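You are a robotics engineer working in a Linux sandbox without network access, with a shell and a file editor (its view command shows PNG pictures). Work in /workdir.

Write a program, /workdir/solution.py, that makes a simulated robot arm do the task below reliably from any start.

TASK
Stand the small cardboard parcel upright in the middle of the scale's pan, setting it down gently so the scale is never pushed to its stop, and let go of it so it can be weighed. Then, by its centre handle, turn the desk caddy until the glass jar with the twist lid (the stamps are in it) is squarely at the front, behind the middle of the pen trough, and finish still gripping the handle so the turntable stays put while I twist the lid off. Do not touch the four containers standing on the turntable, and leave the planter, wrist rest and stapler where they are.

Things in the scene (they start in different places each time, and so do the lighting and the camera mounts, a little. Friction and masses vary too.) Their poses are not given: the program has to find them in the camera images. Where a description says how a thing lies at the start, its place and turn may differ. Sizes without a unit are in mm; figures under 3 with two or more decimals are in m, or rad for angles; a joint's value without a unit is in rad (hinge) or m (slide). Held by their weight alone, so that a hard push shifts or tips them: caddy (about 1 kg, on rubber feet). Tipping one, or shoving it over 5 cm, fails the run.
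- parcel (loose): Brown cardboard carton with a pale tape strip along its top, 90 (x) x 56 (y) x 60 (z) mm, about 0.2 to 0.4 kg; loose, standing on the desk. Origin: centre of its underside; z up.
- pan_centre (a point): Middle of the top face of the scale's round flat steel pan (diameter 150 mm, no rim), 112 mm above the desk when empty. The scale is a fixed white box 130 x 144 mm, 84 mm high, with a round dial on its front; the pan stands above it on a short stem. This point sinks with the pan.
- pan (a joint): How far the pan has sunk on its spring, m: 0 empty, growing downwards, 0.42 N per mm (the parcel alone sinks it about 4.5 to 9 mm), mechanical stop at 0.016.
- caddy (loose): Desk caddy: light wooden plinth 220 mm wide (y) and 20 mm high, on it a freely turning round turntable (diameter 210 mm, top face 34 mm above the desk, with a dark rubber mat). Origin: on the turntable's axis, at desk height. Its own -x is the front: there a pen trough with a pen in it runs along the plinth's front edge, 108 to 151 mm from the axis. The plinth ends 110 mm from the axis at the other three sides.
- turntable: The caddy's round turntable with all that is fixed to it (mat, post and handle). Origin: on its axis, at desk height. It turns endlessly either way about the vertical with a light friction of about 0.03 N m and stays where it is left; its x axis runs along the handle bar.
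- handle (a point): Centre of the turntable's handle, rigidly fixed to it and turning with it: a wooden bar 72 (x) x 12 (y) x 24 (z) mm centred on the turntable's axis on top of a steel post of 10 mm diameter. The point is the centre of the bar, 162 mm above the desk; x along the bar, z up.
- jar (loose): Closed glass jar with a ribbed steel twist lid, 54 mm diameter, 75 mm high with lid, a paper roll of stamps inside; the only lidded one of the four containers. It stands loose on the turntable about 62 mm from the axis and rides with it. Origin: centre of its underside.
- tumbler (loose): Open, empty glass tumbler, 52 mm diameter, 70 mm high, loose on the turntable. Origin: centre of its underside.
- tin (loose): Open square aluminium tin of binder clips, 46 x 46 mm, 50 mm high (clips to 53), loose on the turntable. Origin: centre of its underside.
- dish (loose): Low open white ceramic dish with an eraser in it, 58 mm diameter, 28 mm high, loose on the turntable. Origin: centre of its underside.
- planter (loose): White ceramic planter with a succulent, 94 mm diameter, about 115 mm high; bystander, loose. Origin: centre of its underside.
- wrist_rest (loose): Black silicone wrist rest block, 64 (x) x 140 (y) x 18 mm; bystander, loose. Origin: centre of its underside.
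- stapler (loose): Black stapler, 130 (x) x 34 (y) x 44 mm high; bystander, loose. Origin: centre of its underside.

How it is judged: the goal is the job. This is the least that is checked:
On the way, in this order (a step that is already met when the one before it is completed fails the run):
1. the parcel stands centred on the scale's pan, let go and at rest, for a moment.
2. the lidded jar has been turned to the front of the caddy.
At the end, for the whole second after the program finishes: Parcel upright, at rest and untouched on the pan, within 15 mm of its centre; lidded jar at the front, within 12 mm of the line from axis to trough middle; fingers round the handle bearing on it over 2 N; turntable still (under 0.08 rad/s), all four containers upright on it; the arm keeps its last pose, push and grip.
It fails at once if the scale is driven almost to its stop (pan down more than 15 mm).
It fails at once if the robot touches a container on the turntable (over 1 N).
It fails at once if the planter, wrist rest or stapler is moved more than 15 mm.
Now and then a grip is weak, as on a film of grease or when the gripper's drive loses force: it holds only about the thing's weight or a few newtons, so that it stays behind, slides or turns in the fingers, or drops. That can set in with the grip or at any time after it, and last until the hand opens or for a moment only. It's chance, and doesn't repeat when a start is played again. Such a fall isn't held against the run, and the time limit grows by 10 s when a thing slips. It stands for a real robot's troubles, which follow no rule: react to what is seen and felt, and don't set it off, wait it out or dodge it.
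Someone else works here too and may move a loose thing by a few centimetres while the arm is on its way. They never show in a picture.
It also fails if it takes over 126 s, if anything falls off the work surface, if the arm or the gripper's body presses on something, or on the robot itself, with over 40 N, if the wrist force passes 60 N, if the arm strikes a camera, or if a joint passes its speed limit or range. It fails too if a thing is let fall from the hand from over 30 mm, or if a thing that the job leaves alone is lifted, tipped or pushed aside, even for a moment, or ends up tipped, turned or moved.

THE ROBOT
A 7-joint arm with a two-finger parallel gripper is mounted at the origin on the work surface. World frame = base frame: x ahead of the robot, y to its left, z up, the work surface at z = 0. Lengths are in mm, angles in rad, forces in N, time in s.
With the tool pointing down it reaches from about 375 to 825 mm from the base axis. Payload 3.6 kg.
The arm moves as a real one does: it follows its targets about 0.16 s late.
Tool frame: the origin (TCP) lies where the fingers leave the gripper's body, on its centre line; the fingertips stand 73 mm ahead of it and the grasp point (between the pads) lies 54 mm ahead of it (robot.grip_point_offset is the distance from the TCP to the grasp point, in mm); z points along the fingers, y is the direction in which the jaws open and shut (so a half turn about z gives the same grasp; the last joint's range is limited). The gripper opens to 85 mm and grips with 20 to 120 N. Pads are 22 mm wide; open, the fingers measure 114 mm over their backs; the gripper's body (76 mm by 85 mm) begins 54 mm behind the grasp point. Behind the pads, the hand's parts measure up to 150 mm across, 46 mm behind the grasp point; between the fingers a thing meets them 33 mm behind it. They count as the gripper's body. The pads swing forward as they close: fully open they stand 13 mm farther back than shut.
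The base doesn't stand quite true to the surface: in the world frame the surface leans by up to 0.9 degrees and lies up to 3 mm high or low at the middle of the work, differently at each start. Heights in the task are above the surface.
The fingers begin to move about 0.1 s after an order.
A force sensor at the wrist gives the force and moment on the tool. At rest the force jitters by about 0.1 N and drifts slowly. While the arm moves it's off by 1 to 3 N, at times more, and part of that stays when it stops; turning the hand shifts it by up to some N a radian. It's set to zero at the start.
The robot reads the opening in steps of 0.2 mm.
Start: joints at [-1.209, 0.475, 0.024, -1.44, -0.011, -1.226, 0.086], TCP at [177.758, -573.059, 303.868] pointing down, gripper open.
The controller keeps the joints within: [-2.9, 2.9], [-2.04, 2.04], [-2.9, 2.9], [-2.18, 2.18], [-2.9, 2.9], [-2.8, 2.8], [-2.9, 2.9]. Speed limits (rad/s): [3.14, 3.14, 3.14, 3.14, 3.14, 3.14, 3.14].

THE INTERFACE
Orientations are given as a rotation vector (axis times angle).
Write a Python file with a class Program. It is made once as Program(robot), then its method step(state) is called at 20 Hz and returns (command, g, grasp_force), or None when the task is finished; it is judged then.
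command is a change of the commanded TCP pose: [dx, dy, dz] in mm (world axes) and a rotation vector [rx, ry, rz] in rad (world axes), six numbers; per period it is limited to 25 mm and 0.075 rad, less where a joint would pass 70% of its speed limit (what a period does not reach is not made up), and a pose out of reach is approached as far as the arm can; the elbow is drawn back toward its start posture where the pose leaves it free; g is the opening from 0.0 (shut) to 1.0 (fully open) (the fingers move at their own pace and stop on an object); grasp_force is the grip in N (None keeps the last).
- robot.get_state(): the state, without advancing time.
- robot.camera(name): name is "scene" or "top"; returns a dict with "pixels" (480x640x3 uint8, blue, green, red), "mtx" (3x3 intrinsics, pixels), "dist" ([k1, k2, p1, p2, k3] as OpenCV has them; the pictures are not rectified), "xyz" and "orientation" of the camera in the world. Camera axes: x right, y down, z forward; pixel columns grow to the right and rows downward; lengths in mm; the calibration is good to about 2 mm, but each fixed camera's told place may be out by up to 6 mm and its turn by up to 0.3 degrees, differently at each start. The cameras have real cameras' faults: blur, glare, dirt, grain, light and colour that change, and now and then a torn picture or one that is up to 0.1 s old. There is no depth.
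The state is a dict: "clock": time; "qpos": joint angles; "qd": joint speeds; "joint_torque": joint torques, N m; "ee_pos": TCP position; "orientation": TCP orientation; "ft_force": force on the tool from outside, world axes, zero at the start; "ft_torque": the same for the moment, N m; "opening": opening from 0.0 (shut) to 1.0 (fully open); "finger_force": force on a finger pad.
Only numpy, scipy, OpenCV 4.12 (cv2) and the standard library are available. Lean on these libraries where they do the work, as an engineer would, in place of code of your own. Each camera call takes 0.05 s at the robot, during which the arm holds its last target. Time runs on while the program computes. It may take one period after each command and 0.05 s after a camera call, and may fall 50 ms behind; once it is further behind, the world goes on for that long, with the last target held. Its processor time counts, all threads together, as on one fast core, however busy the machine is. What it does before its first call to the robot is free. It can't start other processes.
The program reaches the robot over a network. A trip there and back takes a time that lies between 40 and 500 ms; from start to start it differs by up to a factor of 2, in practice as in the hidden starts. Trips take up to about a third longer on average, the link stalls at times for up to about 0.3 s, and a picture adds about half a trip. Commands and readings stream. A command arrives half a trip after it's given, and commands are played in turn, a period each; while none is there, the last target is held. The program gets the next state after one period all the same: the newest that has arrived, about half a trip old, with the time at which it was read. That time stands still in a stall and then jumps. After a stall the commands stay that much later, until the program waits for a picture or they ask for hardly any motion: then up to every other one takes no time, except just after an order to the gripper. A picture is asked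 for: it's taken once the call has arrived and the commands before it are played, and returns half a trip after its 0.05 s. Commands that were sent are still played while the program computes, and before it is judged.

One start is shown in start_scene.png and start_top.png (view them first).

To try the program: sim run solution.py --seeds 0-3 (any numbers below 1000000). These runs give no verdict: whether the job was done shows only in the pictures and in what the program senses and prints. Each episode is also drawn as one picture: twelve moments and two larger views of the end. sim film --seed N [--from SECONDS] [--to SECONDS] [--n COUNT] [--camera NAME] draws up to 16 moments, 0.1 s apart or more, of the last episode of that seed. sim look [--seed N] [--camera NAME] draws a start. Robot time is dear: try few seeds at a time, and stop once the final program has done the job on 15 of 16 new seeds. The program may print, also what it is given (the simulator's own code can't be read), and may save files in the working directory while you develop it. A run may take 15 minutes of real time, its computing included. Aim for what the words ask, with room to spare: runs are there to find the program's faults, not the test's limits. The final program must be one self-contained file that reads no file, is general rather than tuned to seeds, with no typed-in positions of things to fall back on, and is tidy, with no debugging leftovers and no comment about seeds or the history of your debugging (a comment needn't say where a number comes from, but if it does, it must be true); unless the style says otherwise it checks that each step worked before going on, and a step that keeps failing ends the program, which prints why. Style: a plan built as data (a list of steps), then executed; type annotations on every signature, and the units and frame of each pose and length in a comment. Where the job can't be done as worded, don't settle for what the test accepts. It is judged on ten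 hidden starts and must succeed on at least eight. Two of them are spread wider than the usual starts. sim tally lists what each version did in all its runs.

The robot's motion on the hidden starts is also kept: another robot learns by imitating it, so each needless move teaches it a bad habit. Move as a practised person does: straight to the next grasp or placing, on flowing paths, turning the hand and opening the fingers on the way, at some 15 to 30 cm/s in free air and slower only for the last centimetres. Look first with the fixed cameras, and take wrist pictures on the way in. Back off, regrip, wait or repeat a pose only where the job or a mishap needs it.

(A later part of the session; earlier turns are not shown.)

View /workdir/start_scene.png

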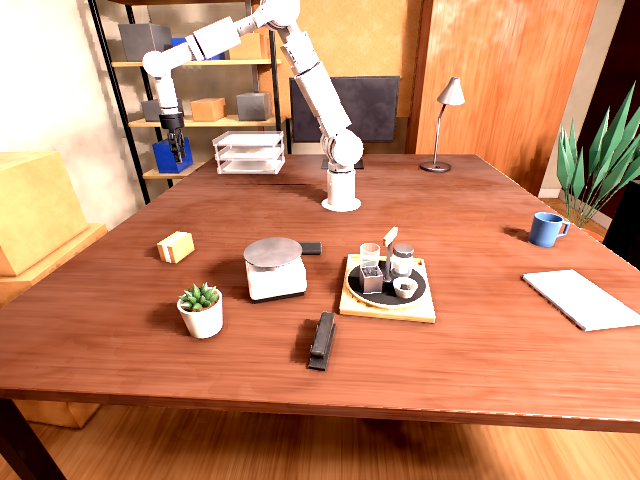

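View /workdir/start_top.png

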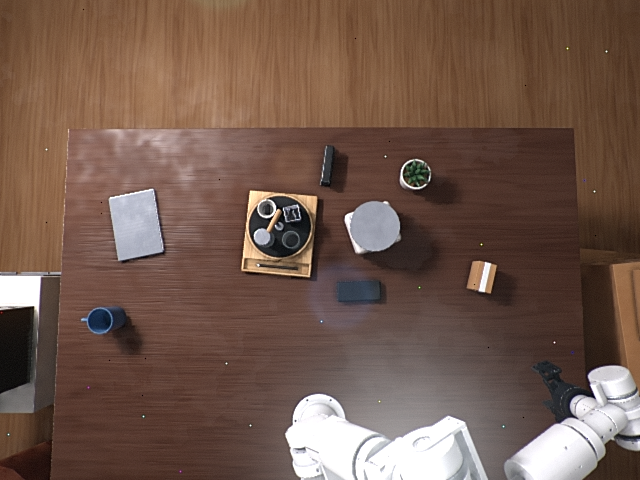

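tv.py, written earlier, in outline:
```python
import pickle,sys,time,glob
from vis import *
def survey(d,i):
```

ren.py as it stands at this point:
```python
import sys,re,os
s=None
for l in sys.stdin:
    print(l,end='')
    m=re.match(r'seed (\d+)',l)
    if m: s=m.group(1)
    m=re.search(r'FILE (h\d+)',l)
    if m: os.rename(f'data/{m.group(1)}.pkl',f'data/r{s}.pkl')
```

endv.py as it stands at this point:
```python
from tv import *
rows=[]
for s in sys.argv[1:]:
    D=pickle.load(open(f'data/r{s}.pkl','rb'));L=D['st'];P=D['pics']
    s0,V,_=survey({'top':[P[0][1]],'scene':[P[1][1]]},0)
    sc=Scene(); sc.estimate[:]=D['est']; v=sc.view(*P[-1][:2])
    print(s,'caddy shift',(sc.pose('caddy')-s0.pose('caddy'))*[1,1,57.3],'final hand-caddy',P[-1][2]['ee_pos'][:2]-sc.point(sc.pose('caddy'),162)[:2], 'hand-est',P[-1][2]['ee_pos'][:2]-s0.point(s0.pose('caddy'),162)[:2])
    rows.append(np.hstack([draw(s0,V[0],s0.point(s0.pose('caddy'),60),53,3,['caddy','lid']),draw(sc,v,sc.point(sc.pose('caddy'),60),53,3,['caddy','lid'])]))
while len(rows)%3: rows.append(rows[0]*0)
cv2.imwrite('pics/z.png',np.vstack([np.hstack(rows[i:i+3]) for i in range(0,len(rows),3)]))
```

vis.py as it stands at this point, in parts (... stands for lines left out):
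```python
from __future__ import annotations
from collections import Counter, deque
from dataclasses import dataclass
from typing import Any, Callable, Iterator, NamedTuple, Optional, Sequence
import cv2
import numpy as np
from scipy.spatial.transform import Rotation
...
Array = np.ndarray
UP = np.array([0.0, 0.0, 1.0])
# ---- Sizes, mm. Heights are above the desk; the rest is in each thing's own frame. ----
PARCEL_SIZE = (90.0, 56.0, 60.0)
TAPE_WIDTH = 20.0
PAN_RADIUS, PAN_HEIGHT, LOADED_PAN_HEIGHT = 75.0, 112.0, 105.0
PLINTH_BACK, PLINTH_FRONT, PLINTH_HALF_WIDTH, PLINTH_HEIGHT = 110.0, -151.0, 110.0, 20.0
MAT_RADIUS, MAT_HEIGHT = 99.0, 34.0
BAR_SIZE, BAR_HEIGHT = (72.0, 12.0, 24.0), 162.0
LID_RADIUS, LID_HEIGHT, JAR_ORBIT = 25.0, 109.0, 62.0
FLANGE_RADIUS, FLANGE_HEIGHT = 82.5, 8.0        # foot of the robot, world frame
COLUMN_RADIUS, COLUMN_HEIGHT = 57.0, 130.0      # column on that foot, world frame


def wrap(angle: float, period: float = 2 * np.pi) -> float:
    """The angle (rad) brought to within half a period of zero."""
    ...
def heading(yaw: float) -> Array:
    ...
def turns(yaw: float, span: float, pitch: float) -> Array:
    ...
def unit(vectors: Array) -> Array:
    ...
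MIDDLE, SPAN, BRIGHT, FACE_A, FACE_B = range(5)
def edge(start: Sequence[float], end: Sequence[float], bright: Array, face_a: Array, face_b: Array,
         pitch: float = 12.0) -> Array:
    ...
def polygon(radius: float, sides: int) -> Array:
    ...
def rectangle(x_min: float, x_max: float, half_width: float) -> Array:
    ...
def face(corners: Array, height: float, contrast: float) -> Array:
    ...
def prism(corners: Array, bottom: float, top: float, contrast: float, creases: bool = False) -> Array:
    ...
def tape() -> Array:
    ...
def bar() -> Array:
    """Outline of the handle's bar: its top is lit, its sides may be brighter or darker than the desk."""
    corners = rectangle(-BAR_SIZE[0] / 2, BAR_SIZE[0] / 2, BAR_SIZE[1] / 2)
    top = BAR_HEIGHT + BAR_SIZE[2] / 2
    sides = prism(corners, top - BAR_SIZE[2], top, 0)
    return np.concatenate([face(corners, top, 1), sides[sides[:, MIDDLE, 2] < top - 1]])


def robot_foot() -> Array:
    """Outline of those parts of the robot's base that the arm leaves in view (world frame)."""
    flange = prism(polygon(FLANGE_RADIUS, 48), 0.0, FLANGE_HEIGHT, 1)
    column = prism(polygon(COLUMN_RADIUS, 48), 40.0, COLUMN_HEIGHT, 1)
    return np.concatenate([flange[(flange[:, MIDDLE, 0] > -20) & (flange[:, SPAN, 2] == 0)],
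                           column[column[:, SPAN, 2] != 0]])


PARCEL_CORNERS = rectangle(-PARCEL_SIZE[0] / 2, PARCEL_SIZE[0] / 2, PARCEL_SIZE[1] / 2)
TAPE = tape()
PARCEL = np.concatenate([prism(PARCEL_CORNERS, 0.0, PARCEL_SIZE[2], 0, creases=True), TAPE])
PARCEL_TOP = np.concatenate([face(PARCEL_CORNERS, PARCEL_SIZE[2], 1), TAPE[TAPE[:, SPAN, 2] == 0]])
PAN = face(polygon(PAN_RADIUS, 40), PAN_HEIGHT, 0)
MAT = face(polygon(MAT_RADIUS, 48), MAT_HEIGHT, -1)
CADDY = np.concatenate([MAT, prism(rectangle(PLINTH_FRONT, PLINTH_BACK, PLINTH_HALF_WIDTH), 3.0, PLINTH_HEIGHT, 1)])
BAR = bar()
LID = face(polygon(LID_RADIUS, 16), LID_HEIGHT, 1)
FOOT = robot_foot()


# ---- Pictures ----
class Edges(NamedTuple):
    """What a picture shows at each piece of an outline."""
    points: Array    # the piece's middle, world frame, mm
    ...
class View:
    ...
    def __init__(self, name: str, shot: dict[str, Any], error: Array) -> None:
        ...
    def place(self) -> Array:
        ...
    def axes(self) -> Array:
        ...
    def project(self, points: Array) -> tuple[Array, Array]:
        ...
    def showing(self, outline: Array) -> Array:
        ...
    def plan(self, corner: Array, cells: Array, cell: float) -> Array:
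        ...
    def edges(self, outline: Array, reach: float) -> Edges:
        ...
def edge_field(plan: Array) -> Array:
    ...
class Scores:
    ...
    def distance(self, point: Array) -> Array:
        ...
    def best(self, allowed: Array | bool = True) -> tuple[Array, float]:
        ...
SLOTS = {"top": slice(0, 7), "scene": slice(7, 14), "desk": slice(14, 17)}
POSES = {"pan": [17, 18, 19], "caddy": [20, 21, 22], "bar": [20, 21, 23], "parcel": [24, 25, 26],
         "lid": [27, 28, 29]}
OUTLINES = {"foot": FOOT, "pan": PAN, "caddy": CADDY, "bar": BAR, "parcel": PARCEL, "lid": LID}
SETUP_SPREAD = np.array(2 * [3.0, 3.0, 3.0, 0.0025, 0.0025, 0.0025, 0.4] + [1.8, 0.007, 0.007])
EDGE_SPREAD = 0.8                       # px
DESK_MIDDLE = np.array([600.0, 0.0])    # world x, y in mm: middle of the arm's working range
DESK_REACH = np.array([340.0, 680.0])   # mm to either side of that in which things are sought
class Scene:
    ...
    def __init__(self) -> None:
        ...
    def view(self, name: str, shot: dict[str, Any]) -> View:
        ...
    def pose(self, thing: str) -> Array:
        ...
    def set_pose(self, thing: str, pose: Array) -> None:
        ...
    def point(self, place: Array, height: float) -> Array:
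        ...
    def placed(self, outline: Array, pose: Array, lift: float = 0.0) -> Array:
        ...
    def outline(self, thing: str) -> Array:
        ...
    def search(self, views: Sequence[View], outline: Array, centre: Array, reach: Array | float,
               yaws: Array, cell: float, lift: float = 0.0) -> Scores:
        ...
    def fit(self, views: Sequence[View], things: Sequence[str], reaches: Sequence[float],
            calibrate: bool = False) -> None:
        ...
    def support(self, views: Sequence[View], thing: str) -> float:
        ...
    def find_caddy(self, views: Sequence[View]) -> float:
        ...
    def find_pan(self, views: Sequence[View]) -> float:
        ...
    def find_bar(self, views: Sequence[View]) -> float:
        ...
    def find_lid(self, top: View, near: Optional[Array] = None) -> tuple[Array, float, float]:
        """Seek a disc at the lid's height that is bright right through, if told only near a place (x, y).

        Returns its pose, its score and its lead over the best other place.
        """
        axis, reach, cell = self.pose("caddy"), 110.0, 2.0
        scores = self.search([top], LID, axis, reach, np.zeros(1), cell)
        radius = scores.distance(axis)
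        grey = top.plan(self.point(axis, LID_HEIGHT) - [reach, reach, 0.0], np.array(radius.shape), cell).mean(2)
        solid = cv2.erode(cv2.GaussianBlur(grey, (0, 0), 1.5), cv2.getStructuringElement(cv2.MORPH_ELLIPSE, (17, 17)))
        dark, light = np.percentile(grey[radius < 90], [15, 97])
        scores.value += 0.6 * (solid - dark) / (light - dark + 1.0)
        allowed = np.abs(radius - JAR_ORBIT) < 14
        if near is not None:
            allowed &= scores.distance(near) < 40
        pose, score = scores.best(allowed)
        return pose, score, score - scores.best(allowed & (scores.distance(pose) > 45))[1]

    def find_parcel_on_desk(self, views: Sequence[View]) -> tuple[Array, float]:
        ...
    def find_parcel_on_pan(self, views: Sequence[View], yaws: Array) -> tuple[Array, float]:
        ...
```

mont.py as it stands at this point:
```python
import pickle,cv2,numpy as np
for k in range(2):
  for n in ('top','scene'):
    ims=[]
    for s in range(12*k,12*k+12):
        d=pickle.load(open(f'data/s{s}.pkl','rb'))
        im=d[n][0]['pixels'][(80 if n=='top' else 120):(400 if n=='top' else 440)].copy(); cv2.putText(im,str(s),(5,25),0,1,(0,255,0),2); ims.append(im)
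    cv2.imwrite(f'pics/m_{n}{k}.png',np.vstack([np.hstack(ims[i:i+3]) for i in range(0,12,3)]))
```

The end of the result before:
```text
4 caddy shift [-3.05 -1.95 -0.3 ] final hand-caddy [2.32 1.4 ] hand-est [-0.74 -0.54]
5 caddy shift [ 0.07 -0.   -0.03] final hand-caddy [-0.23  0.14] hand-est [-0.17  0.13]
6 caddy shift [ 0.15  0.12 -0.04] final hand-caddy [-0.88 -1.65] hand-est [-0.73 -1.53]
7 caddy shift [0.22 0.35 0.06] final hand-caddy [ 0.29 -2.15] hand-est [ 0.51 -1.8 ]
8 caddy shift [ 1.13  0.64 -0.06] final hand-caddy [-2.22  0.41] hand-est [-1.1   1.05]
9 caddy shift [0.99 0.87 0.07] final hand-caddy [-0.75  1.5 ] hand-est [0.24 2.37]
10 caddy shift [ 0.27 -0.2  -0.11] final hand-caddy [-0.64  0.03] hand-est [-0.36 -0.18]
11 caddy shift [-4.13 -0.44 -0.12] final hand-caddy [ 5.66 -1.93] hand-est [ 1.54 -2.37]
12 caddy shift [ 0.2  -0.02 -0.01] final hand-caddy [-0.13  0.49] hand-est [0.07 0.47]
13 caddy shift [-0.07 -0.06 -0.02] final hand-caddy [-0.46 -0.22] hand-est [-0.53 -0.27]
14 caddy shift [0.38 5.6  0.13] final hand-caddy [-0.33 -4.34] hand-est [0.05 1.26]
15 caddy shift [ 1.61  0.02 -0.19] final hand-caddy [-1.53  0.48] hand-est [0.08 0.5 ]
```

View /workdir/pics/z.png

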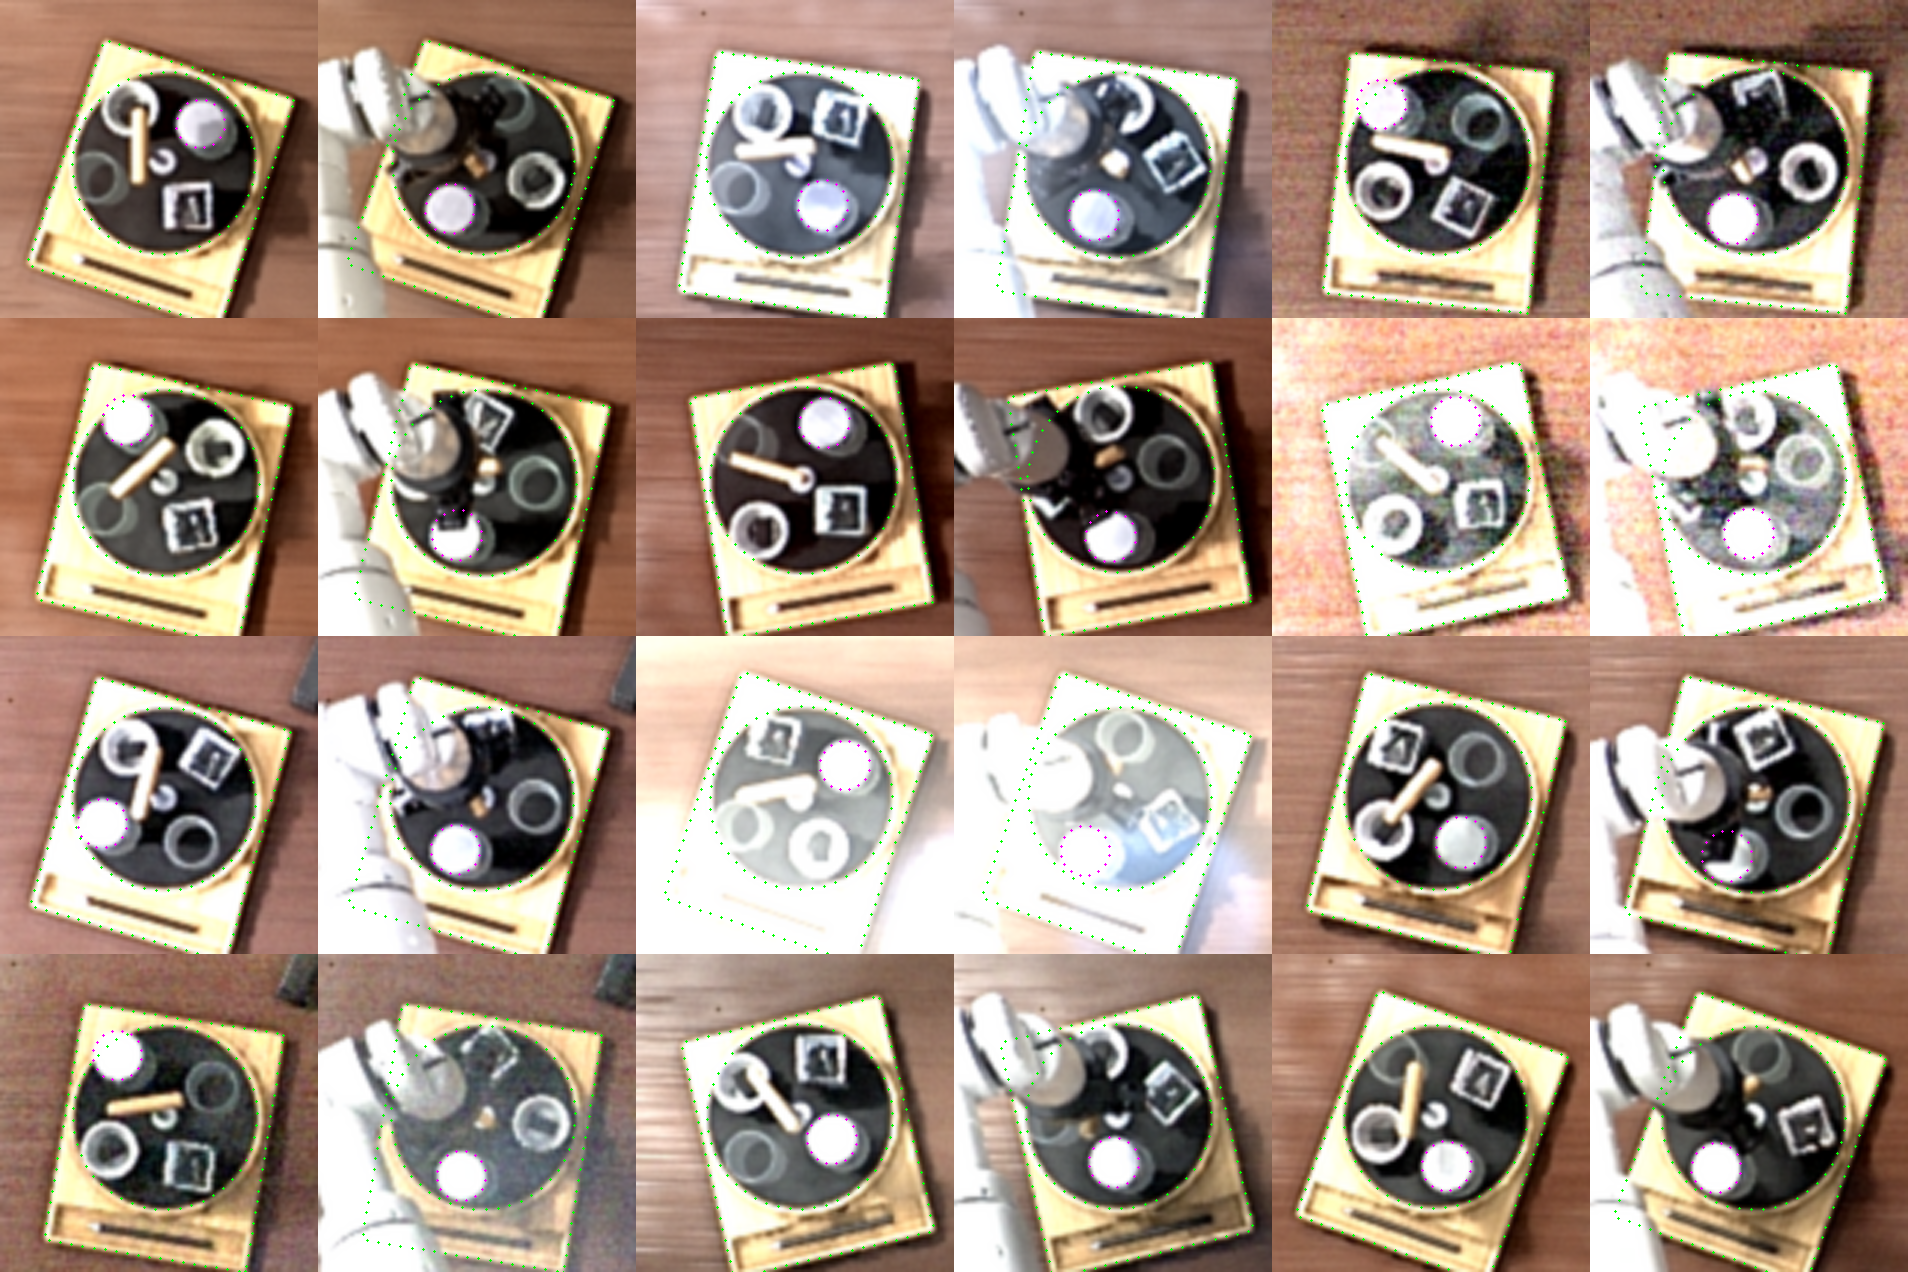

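```bash
cd /workdir; cat > hand.py <<'E'
from tv import *
rows=[]
for s in range(4,16):
    D=pickle.load(open(f'data/r{s}.pkl','rb'));L=D['st'];P=D['pics']
    sc,V,_=survey({'top':[P[0][1]],'scene':[P[1][1]]},0)
    r=[];o=[]
    for i in (2,3):
        n,c,st,k=P[i];v=sc.view(n,c);R=Rotation.from_rotvec(st['orientation'])
        T=L[k-1][2]
        ctr=st['ee_pos']+[0,0,60]
        im=draw(sc,v,ctr,32,5,[]);x,y=v.project(ctr[None])[0][0].round()
        for rad,z0,z1 in ((42,55,95),(30,115,150)):
            O=prism(polygon(rad,48),z0,z1,0);O=O[O[:,1,2]!=0].copy();O[:,0]+=st['ee_pos']
            e=v.edges(O,3);sg=np.sign(e.gain[:,1]);side=e.points[:,1]>st['ee_pos'][1]
            mm=e.offset/np.linalg.norm(e.gain,axis=1)*sg
            a,b=np.median(mm[side]),np.median(mm[~side]);o.append('dy %.1f r %.1f |'%((a+b)/2,rad+(a-b)/2))
            for q in v.project(e.points)[0]: cv2.circle(im,tuple(((q-[x-32,y-32]+.5)*5).astype(int).tolist()),2,(0,255,0),-1)
        o.append(str(st['ee_pos']-T[:3]-[0,0,53.9]))
        r.append(im)
    print(s,*o);rows.append(np.hstack(r))
cv2.imwrite('pics/z.png',np.vstack([np.hstack(rows[i:i+3]) for i in range(0,len(rows),3)]))
E
python3 hand.py
```

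View /workdir/pics/z.png

```text
4 dy -3.4 r 38.5 | dy -4.9 r 29.4 | [1.22 1.31 2.44] dy -0.8 r 41.4 | dy -4.5 r 28.9 | [2.43 3.51 1.84]
5 dy -1.0 r 38.9 | dy -2.3 r 27.6 | [-3.02 -3.01  2.94] dy -4.4 r 43.7 | dy -0.3 r 29.9 | [-0.96  0.02 -0.26]
6 dy -0.2 r 45.9 | dy -2.6 r 28.8 | [2.38 1.65 4.8 ] dy -0.1 r 43.1 | dy -3.3 r 31.8 | [-0.06 -0.12  0.49]
7 dy -2.0 r 36.1 | dy -0.6 r 28.2 | [-3.26 -2.03  2.32] dy -0.3 r 41.1 | dy 0.3 r 34.6 | [-0.7   0.53 -0.57]
8 dy -2.0 r 38.2 | dy -2.4 r 28.5 | [ 0.4  -1.06  2.06] dy -0.4 r 38.2 | dy -1.3 r 29.9 | [ 0.52 -1.88  0.58]
9 dy -2.8 r 36.5 | dy -0.4 r 27.7 | [ 0.06 -0.56  1.99] dy -2.1 r 37.8 | dy -1.3 r 27.1 | [0.48 0.44 1.95]
10 dy -1.2 r 38.3 | dy -1.8 r 28.3 | [ 0.18 -0.25  0.89] dy -2.0 r 42.1 | dy -3.4 r 32.4 | [0.22 0.24 0.72]
11 dy -4.4 r 41.3 | dy -0.8 r 28.3 | [ 0.46 -0.27  2.02] dy 1.2 r 44.2 | dy -2.3 r 33.1 | [0.38 0.36 2.05]
12 dy -1.4 r 36.4 | dy -0.6 r 28.0 | [ 0.6  -1.03  1.48] dy 1.4 r 42.1 | dy 0.7 r 34.0 | [0.01 1.43 2.17]
13 dy -2.4 r 37.2 | dy -2.8 r 28.0 | [ 0.18 -1.11  1.32] dy 2.3 r 45.1 | dy -5.9 r 29.5 | [ 0.06 -0.28  2.27]
14 dy -1.1 r 38.5 | dy -2.3 r 29.1 | [ 0.34 -0.39  1.27] dy -2.1 r 42.3 | dy -1.5 r 31.5 | [0.06 2.14 2.24]
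15 dy 3.5 r 43.7 | dy -1.0 r 26.2 | [ 0.17 -0.41  1.08] dy -2.2 r 42.0 | dy -2.9 r 32.2 | [ 0.9  -0.65  1.49]
```

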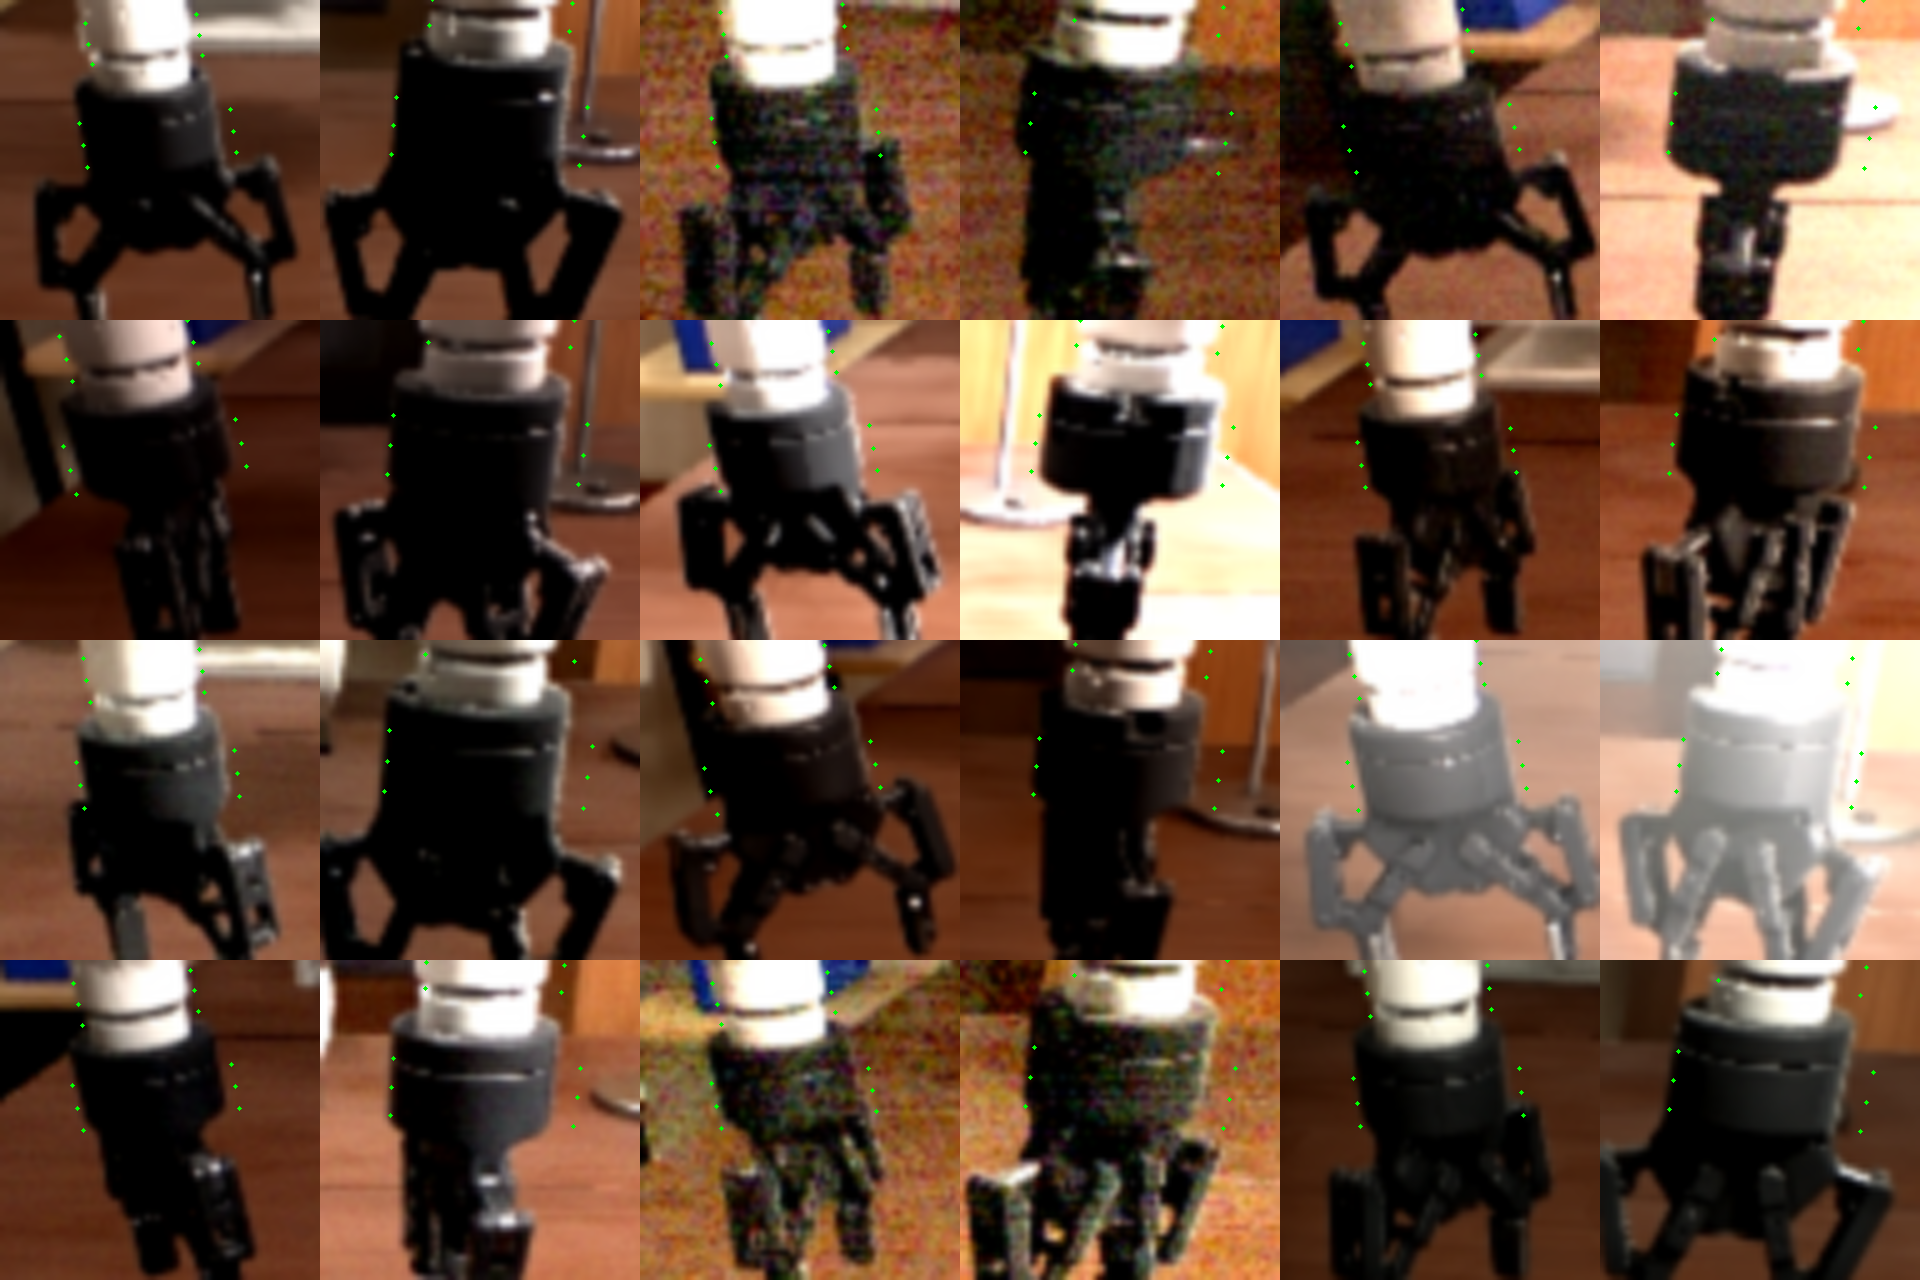

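```bash
cd /workdir; python3 - <<'E'
s=open('vis.py').read()
s=s.replace("LID = face(polygon(LID_RADIUS, 16), LID_HEIGHT, 1)","LID = face(polygon(LID_RADIUS, 16), LID_HEIGHT, 1)\nJAR = jar()")
s=s.replace('''def robot_foot()''','''def jar() -> Array:
    """Outline of the jar from above: its lid, and the rim of its base, which shows in glare."""
    body = prism(polygon(JAR_RADIUS, 16), MAT_HEIGHT, LID_HEIGHT, 1)
    return np.concatenate([face(polygon(LID_RADIUS, 16), LID_HEIGHT, 1), body[body[:, MIDDLE, 2] == MAT_HEIGHT]])


def robot_foot()''')
s=s.replace("LID_RADIUS, LID_HEIGHT, JAR_ORBIT = 25.0, 109.0, 62.0","LID_RADIUS, LID_HEIGHT, JAR_RADIUS, JAR_ORBIT = 25.0, 109.0, 27.0, 62.0")
s=s.replace("self.search([top], LID,","self.search([top], JAR,")
open('vis.py','w').write(s)
E
cat > stress.py <<'E'
from tv import *
import multiprocessing as mp
def deg(c,rng,mode):
    im=c['pixels'].astype(np.float32)
    if mode==0: 
        k=rng.uniform(190,228)/im.mean(); im=im*k**.7+ (k**.3-1)*im.mean()*k**.7
    if mode==1: im=im*rng.uniform(.3,.6)+rng.normal(0,10,im.shape)
    if mode==2: im=cv2.GaussianBlur(im,(0,0),rng.uniform(1,1.6))
    if mode==3: im=im+cv2.GaussianBlur(rng.normal(0,45,im.shape),(0,0),.6)
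    if mode==4:
        for _ in range(3):
            x,y=rng.uniform(200,480),rng.uniform(200,300);Y,X=np.mgrid[:480,:640];a=rng.uniform(.4,.8)*np.exp(-((X-x)**2+(Y-y)**2)/2/rng.uniform(12,40)**2)[...,None];im=im*(1-a)+a*rng.uniform(60,240)
    if mode==5:
        y=rng.integers(190,300);im[y:]=np.roll(im[y:],rng.choice([-1,1])*rng.integers(3,14),1)
    return dict(c,pixels=im.clip(0,255).astype(np.uint8))
def one(s):
    d=pickle.load(open(f'data/s{s}.pkl','rb'));ref,_,q0=survey(d,0);rng=np.random.default_rng(s);out=[]
    def ang(sc):
        c=sc.pose('caddy');l=sc.pose('lid')-c;return np.arctan2(l[1],l[0])-c[2]
    for mode in range(6):
      for which in ('top','scene'):
        e={n:[deg(d[n][1],rng,mode) if n==which else d[n][1]] for n in ('top','scene')}
        sc,V,q=survey(e,0)
        err=[np.linalg.norm((sc.pose(k)-ref.pose(k))[:2]) for k in ('caddy','pan','parcel')]+[abs(wrap(ang(sc)-ang(ref)))*62,abs(wrap(sc.pose('bar')[2]-ref.pose('bar')[2],np.pi))*57.3,abs(sc.point(sc.pose('pan'),0)[2]-ref.point(ref.pose('pan'),0)[2])]
        ok=min(q[0],q[1],q[2],q[5])>.31 and q[4]>.2
        out.append((s,mode,which,np.array(err),np.array(q),ok,np.array([[sc.support([v],k) for k in ('caddy','pan','parcel','foot')] for v in V]).ravel()))
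    return out
if __name__=='__main__':
  R=sum(mp.Pool(4).map(one,range(24)),[])
  for m in range(6):
    for w in ('top','scene'):
        r=[x for x in R if x[1]==m and x[2]==w];E=np.array([x[3] for x in r if x[5]])
        print(m,w,'ok',len(E),'mean',E.mean(0),'max',E.max(0),'minsup',np.min([x[6] for x in r],0))
  for x in R:
    if not x[5] or x[3].max()>5: print(*x)
E
OMP_NUM_THREADS=1 python3 stress.py
```

```text
0 top ok 24 mean [0.35 0.42 0.38 0.2  0.49 0.13] max [1.86 1.98 1.35 0.57 1.71 0.37] minsup [0.81 0.49 0.35 0.   0.55 0.6  0.53 0.48]
0 scene ok 24 mean [0.25 0.32 0.27 0.1  0.35 0.36] max [0.78 1.22 0.79 0.35 2.2  0.9 ] minsup [0.84 0.52 0.37 0.   0.25 0.65 0.4  0.26]
1 top ok 24 mean [0.19 0.28 0.24 0.19 0.36 0.12] max [0.98 1.15 1.15 0.65 2.27 0.39] minsup [0.73 0.5  0.35 0.07 0.54 0.57 0.54 0.48]
1 scene ok 24 mean [0.15 0.26 0.23 0.09 0.33 0.14] max [0.76 1.14 0.88 0.45 1.5  0.55] minsup [0.84 0.49 0.38 0.   0.43 0.34 0.46 0.35]
2 top ok 24 mean [0.46 0.3  0.31 0.44 0.52 0.17] max [0.82 0.5  0.59 1.4  1.99 0.36] minsup [0.71 0.5  0.32 0.   0.55 0.57 0.52 0.48]
2 scene ok 24 mean [0.41 0.38 0.41 0.14 0.51 0.33] max [0.82 0.79 1.07 0.34 1.23 0.94] minsup [0.84 0.49 0.38 0.   0.34 0.3  0.3  0.37]
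3 top ok 24 mean [0.23 0.33 0.3  0.18 0.32 0.14] max [1.38 1.31 1.91 0.86 1.66 0.44] minsup [0.83 0.58 0.4  0.14 0.54 0.62 0.52 0.48]
3 scene ok 24 mean [0.18 0.3  0.24 0.09 0.29 0.13] max [0.77 1.17 0.66 0.4  1.5  0.39] minsup [0.84 0.52 0.38 0.   0.56 0.57 0.5  0.49]
4 top ok 24 mean [0.15 0.23 0.2  0.09 0.25 0.13] max [0.76 1.12 0.62 0.43 1.31 0.33] minsup [0.79 0.46 0.36 0.   0.55 0.62 0.52 0.48]
4 scene ok 24 mean [0.15 0.24 0.21 0.07 0.27 0.13] max [0.77 1.12 0.64 0.39 1.57 0.39] minsup [0.84 0.49 0.38 0.   0.53 0.53 0.46 0.48]
5 top ok 14 mean [2.07 2.34 9.86 7.3  0.88 0.77] max [ 5.82  5.97 41.11 40.19  4.84  1.33] minsup [0.31 0.07 0.08 0.   0.24 0.29 0.19 0.3 ]
5 scene ok 19 mean [1.2  2.69 4.03 0.33 0.55 0.55] max [ 4.57 28.7  33.91  0.9   2.11  2.14] minsup [0.84 0.16 0.26 0.   0.13 0.12 0.23 0.19]
0 5 top [29.59 27.38 27.66  0.36  1.22  1.49] [0.35 0.35 0.32 0.98 0.54 0.3 ] False [0.87 0.73 0.53 0.1  0.24 0.29 0.31 0.64]
1 5 top [22.7   1.2  22.11  0.18  2.02  0.27] [0.46 0.37 0.23 1.33 0.88 0.39] False [0.97 0.51 0.67 0.08 0.34 0.79 0.4  0.67]
2 5 top [35.09  2.39 16.02  2.97 17.05  0.4 ] [0.37 0.38 0.15 0.97 0.57 0.27] False [0.95 0.26 0.45 0.12 0.25 0.89 0.42 0.66]
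3 5 top [  1.12   1.05   5.28 187.74   5.13   0.84] [0.42 0.58 0.28 0.44 0.09 0.37] False [0.62 0.81 0.38 0.05 0.66 0.83 0.7  0.64]
3 5 scene [ 1.75 22.7   1.54  0.12  1.22  0.14] [0.41 0.4  0.31 1.04 0.62 0.38] False [0.95 0.16 0.73 0.56 0.25 0.82 0.35 0.39]
4 5 top [0.94 1.53 1.06 6.82 4.84 0.1 ] [0.53 0.63 0.39 1.01 0.71 0.62] True [0.76 0.71 0.69 0.58 0.79 0.82 0.65 0.57]
6 5 top [ 1.36  3.67  8.71 15.77  0.92  1.02] [0.32 0.41 0.37 1.01 0.62 0.41] True [0.44 0.28 0.38 0.18 0.58 0.89 0.68 0.48]
7 5 top [0.62 2.23 7.11 0.66 0.04 1.3 ] [0.48 0.43 0.51 1.1  0.67 0.44] True [0.51 0.45 0.5  0.13 0.7  0.74 0.7  0.52]
7 5 scene [4.27 3.69 6.41 0.24 0.54 0.47] [0.52 0.56 0.44 1.09 0.65 0.53] True [0.96 0.76 0.75 0.57 0.67 0.48 0.66 0.33]
8 5 scene [ 0.76 39.42 32.11  0.52  0.75  0.03] [0.42 0.38 0.29 1.32 1.01 0.26] False [0.98 0.21 0.26 0.64 0.21 0.77 0.37 0.23]
9 5 top [1.81 2.47 6.71 0.12 0.43 0.91] [0.49 0.6  0.45 1.2  0.66 0.33] True [0.49 0.49 0.35 0.12 0.74 0.88 0.8  0.62]
11 5 top [43.38  6.52  1.5   2.03  0.13  1.67] [0.39 0.38 0.15 1.27 0.8  0.29] False [0.84 0.15 0.08 0.   0.27 0.89 0.69 0.6 ]
12 5 top [ 3.26  3.42 24.01 19.06  0.1   0.97] [0.41 0.38 0.26 1.07 0.63 0.36] False [0.42 0.15 0.83 0.1  0.82 0.82 0.25 0.61]
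13 5 top [ 0.73  2.08  3.71  2.47 13.58  1.18] [0.46 0.46 0.24 0.88 0.49 0.31] False [0.4  0.28 0.19 0.08 0.75 0.88 0.75 0.64]
14 5 top [ 3.38  3.68 26.86  0.17  0.61  1.33] [0.63 0.59 0.49 1.34 0.87 0.46] True [0.75 0.59 0.73 0.08 0.75 0.84 0.5  0.62]
15 5 top [ 1.57  0.25 41.11 40.19  0.45  0.42] [0.46 0.51 0.47 1.23 0.84 0.35] True [0.62 0.6  0.58 0.02 0.86 0.89 0.26 0.63]
15 5 scene [0.89 0.93 0.59 0.68 1.93 3.13] [0.43 0.37 0.19 1.22 0.83 0.38] False [0.98 0.79 0.59 0.56 0.35 0.12 0.31 0.37]
16 5 scene [5.26 4.18 4.3  0.11 1.23 2.18] [0.5  0.61 0.29 1.1  0.79 0.51] False [0.94 0.66 0.66 0.56 0.67 0.5  0.65 0.46]
17 5 top [ 1.54  1.28 29.9   0.85  2.13  0.91] [0.44 0.33 0.38 0.85 0.48 0.34] True [0.6  0.33 0.61 0.06 0.81 0.79 0.19 0.59]
18 5 top [ 7.66  3.59 30.86 47.07 10.57  2.03] [0.35 0.38 0.28 0.78 0.43 0.25] False [0.31 0.07 0.3  0.06 0.73 0.8  0.26 0.65]
18 5 scene [ 0.67 28.7  33.91  0.41  0.03  0.56] [0.39 0.4  0.32 1.31 0.84 0.36] True [0.89 0.16 0.3  0.53 0.19 0.79 0.69 0.46]
20 5 top [5.82 5.97 5.48 0.06 0.25 0.53] [0.46 0.6  0.54 1.16 0.74 0.44] True [0.85 0.85 0.55 0.38 0.68 0.81 0.74 0.3 ]
21 5 top [2.36 2.99 5.33 7.43 0.68 0.03] [0.45 0.51 0.45 0.42 0.04 0.36] False [0.55 0.43 0.27 0.07 0.7  0.71 0.72 0.52]
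21 5 scene [1.43 0.92 1.12 0.12 0.71 0.93] [0.42 0.53 0.28 0.99 0.62 0.55] False [0.92 0.61 0.71 0.55 0.7  0.7  0.74 0.19]
22 5 top [ 2.99  2.81  2.3  35.05  0.89  0.85] [0.34 0.49 0.43 1.07 0.75 0.47] True [0.55 0.62 0.46 0.06 0.55 0.87 0.74 0.33]
22 5 scene [ 4.57  3.28 19.3   0.53  2.07  2.14] [0.43 0.55 0.32 1.09 0.74 0.45] True [0.94 0.72 0.48 0.54 0.38 0.67 0.74 0.54]
23 5 top [ 2.33  2.43 35.29 37.26  3.71  0.5 ] [0.37 0.47 0.3  1.29 1.06 0.36] False [0.41 0.3  0.74 0.05 0.82 0.92 0.26 0.64]
```

```bash
cd /workdir; cat > tear.py <<'E'
from tv import *
def hp(c):
    g=cv2.GaussianBlur(c['pixels'].astype(np.float32).mean(2),(0,0),1);g=cv2.Sobel(g,-1,1,0);return g/np.sqrt(cv2.blur(g*g,(31,5))+30)
N=0;ims=[]
for s in range(24):
    d=pickle.load(open(f'data/s{s}.pkl','rb'))
    try: P=pickle.load(open(f'data/r{s}.pkl','rb'))['pics']
    except: P=[]
    for n in ('top','scene'):
        C=d[n]+[p[1] for p in P if p[0]==n];a=hp(C[0])
        for i,c in enumerate(C[1:]):
            b=hp(c);N+=1
            sh=np.arange(-40,41);cc=np.array([(a*np.roll(b,-k,1)).reshape(60,8,640).mean((1,2)) for k in sh]);best=sh[cc.argmax(0)]
            if (abs(best)>1).sum()>=2: print(s,n,i+1,best.tolist()); ims.append(np.hstack([C[0]['pixels'],c['pixels']]))
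print(N)
if ims: cv2.imwrite('pics/z.png',np.vstack(ims[:4]))
E
python3 tear.py
```

```text
0 scene 1 [0, 0, 0, 0, 0, 0, 0, 0, 0, 0, 0, 0, 0, 0, 0, 0, 0, 0, 0, 0, 0, 0, 0, 0, 0, 0, 1, 0, 0, 0, 0, 0, 0, 0, 0, 0, 0, 0, 0, 0, 0, 0, 1, 1, 0, -1, -2, 1, 0, 0, 1, 1, 0, 0, 0, 0, 1, 2, 0, 0]
0 scene 4 [0, 0, 0, 0, 0, 0, 0, 0, 0, 0, 0, 0, 0, 0, 0, 0, 0, 0, 0, 0, 0, 0, 0, 0, 0, 0, -1, 0, 0, 0, 0, 0, 0, 0, 0, 0, 0, 0, 0, 0, 0, 0, 1, -4, 2, -1, 0, 1, 0, 0, 0, 0, 0, 1, 1, 0, 1, 0, 0, 0]
0 scene 5 [0, 0, 0, 0, 0, 0, 0, 0, 0, 0, 0, 0, 0, 0, 0, 0, 0, 0, 0, 0, 0, 0, 0, 0, 0, 0, 0, 0, 0, 0, 0, 0, 0, 0, 0, 0, 0, 0, 0, 0, 0, -1, -2, 0, 3, 1, 1, 1, 0, 0, 0, 0, -1, 0, 0, 0, 0, 0, 0, 0]
0 scene 6 [0, 0, 0, 0, 0, 0, 0, 0, 0, 0, 0, 0, 0, 0, 0, 0, 0, 0, 0, 0, 0, 0, 0, 0, 0, -1, 0, 0, 0, 0, 0, 0, 0, 0, 0, 0, 0, 0, 0, 0, 0, 0, 0, -3, 2, -2, -1, 1, 0, 0, 0, 1, -1, 0, 0, 0, -2, 0, 0, 0]
0 scene 7 [0, 0, 0, 0, 0, 0, 0, 0, 0, 0, 0, 0, 0, 0, 0, 0, 0, 0, 0, 0, 0, 0, 0, 0, 0, 0, 0, 0, 0, 0, 0, 0, 0, 0, 0, 0, 0, 0, 0, 0, 0, 0, 1, -4, -1, 2, 1, -2, 0, 0, 1, -1, 0, 0, 0, 1, 0, 0, 0, 0]
0 scene 8 [0, 0, 0, 0, 0, 0, 0, 0, 0, 0, 0, 0, 0, 0, 0, 0, 0, 0, 0, 0, 0, 0, 0, 0, 0, 0, 0, 0, 0, 0, 0, -1, 0, 0, 0, 0, 0, 0, 0, 0, 0, 0, 0, -1, -1, 0, -2, -2, -1, 0, 0, 1, 0, 0, 1, 0, 0, -1, 0, 0]
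2 top 5 [0, 0, 0, 0, 0, 0, 0, 0, 0, 0, 0, 0, 0, 0, 0, 0, 0, 0, 0, 0, 0, 0, 0, 0, 0, 0, 0, 0, 0, 0, 0, 0, 0, 0, 0, 0, 0, 0, 0, 0, 0, 0, 0, 0, 0, 0, 0, 2, 0, 0, 0, 0, 0, 0, 0, 35, -1, 0, 1, 0]
2 top 6 [0, 0, 0, 0, 0, 0, 0, 0, 0, 0, 0, 0, 0, 0, 0, 0, 0, 0, 0, 0, 0, 0, 0, 0, 0, 0, 0, 0, 0, 0, 0, 0, 0, 0, 0, 0, 0, 0, 0, 0, 0, 0, 0, 0, 0, 0, 0, 1, 1, 0, 0, 0, 0, 0, 0, -20, 0, 1, -39, 1]
2 top 7 [0, 0, 0, 0, 0, 0, 0, 0, 0, 0, 0, 0, 0, 0, 0, 0, 0, 0, 0, 0, 0, 0, 0, 0, 0, 0, 0, 0, 0, 0, 0, 0, 0, 0, 0, 0, 0, 0, 0, 0, 0, 0, 0, 0, 0, 0, 0, 0, 0, 0, 0, 0, 0, 0, 14, -16, 0, -1, -1, 0]
5 scene 1 [0, 0, 0, 0, 0, 0, 0, 0, 0, 0, 0, 0, 0, 0, 0, 0, 0, 0, 0, 0, 0, 0, 0, 0, 0, 0, 0, 0, 1, 0, 0, 0, 0, 0, 0, 0, 0, 0, 0, 0, 0, 0, -1, 0, -1, -5, -31, 1, -1, 0, 1, -1, 0, 0, 0, 0, -2, 0, 1, 0]
5 scene 3 [0, 0, 0, 0, 0, 0, 0, 0, 0, 0, 0, 0, 0, 0, 0, 0, 0, 0, 0, 0, 0, 0, 0, 0, 0, 0, 0, 0, 0, 0, 0, 0, 0, 0, 0, 0, 0, 0, 0, 0, 0, 0, 0, 0, 4, 27, 1, 5, 0, 0, 1, 1, 0, 1, 0, 2, -1, 0, 0, -1]
5 scene 4 [0, 0, 0, 0, 0, 0, 0, 0, 0, 0, 0, 0, 0, 0, 0, 0, 0, 0, 0, 0, 0, 0, 0, 0, 0, 0, 0, 0, 0, 0, 0, 0, 0, 0, 0, 0, 0, 0, 0, 0, 0, 1, 2, -1, -15, -36, -3, -12, 1, 0, 0, 0, 0, 1, -2, -1, -2, -1, 0, 1]
6 top 1 [-2, 1, 2, 0, 0, 35, 0, 0, -1, -1, 0, -1, -1, -3, 1, 0, -1, 0, 0, 0, 0, 0, 0, 0, 0, 0, 0, 0, 0, 0, 0, 0, 0, 0, 0, 0, 0, 0, 0, 0, 0, 0, 0, 0, 0, 0, 0, 0, 0, 0, 0, 0, 0, 0, 0, 0, 0, 0, 0, 0]
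6 top 3 [-2, 0, 2, 1, 1, 3, 1, -1, 1, -1, 0, 1, -2, 3, -3, 0, -1, 0, 2, 0, 0, 0, 1, 0, 0, 0, 0, 0, 0, 0, 0, 0, 0, 0, 0, 0, 0, 0, 0, 0, 0, 0, 0, 0, 0, 0, 0, 0, 0, 0, 0, 0, 0, 0, 0, 0, 0, 0, 0, 0]
6 scene 3 [0, 0, 0, 0, 0, 0, 0, 0, 0, 0, 0, 0, 0, 0, 0, 0, 0, 0, 0, 0, 0, 0, 0, 0, 0, 0, 0, 0, 0, 0, 0, 0, 0, 0, 0, 0, 0, 0, 0, 0, 0, 0, 0, 0, -1, -2, 0, 0, -2, 0, 0, 0, 0, 1, 0, 0, -1, -1, 0, 1]
6 scene 4 [0, 0, 0, 0, 0, 0, 0, 0, 0, 0, 0, 0, 0, 0, 0, 0, 0, 0, 0, 0, 0, 0, 0, 0, 0, 0, 0, 0, 0, 0, 0, 0, 0, 0, 0, 0, 0, 0, 0, 0, 0, 0, 0, 0, 1, 0, 1, -2, -2, 0, 0, 0, 1, 0, 0, 1, -1, 1, 0, 0]
11 top 3 [0, 0, 0, 0, 0, 0, 0, 0, 0, 0, 0, 0, 0, 0, 0, 0, 0, 0, 0, 0, 0, 0, 0, 0, 0, 0, 0, 0, 0, 0, 0, 0, 0, 0, 0, 0, 0, 0, 0, 0, 0, 0, 0, 0, 0, 0, -25, -24, 38, -2, -20, -13, 0, 0, 0, 0, 0, 0, 0, 0]
13 top 1 [-1, -1, -1, -3, 1, 1, -19, -1, 7, 0, 1, 1, 0, 11, 0, 0, 1, 0, 0, 0, 0, 0, 0, 0, 0, 0, 0, 0, 0, 0, 0, 0, 0, 0, 0, 0, 0, 0, 0, 0, 0, 0, 0, 0, 0, 0, 0, 0, 0, 0, 0, 0, 0, 0, 0, 0, 0, 0, 0, 0]
13 top 3 [26, 1, 1, -2, -1, 1, 0, 1, 37, 0, 0, 0, 1, 0, 1, -1, -1, 0, 0, 0, 0, 0, 0, 0, 0, 0, 0, 0, 0, 0, 0, 0, 0, 0, 0, 0, 0, 0, 0, 0, 0, 0, 0, 0, 0, 0, 0, 0, 0, 0, 0, 1, -14, 0, 0, 7, 0, 1, -1, 0]
14 top 3 [0, 0, 0, 0, 0, 0, 0, 0, 0, 0, 0, 0, 0, 0, 0, 0, 0, 0, 0, 0, 0, 0, 0, 0, 0, 0, 0, 0, 0, 0, 0, -1, -1, 0, 0, 0, 0, 0, 0, 0, 0, 0, 0, 0, 0, 0, 0, 0, 0, 0, 0, 0, 0, 0, 0, 34, 37, 0, 0, 0]
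14 scene 1 [0, 0, 0, 0, 0, 0, 0, 0, 0, 0, 0, 0, 0, 0, 0, 0, 0, 0, 0, 0, 0, 0, 0, 0, 0, 0, 0, -1, 0, 0, 0, 0, 0, 0, 0, 0, 0, 0, 0, 0, -1, 0, -2, 17, 2, -5, -3, 0, -1, 0, 1, 0, 0, -1, -1, 0, 1, 0, 0, 0]
14 scene 3 [0, 0, 0, 0, 0, 0, 0, 0, 0, 0, 0, 0, 0, 0, 0, 0, 0, 0, 0, 0, 0, 0, 0, 0, 0, 0, 0, 0, 0, 0, 0, 0, 0, 0, 0, 0, 0, 0, 0, 0, 0, 0, 0, 1, 40, -1, 4, 1, 1, 0, -1, 1, 0, 0, -1, 2, 1, 1, -1, 0]
14 scene 4 [0, 0, 0, 0, 0, 0, 0, 0, 0, 0, 0, 0, 0, 0, 0, 0, 0, 0, 0, 0, 0, 0, 0, 0, 0, 0, 0, 0, 0, 0, 0, 0, 0, 0, 0, 0, 0, 0, 0, -1, -1, -1, -2, 0, -27, 1, -2, 0, 0, 0, 0, 0, 1, 0, 0, 2, -1, -1, 0, -1]
160
```

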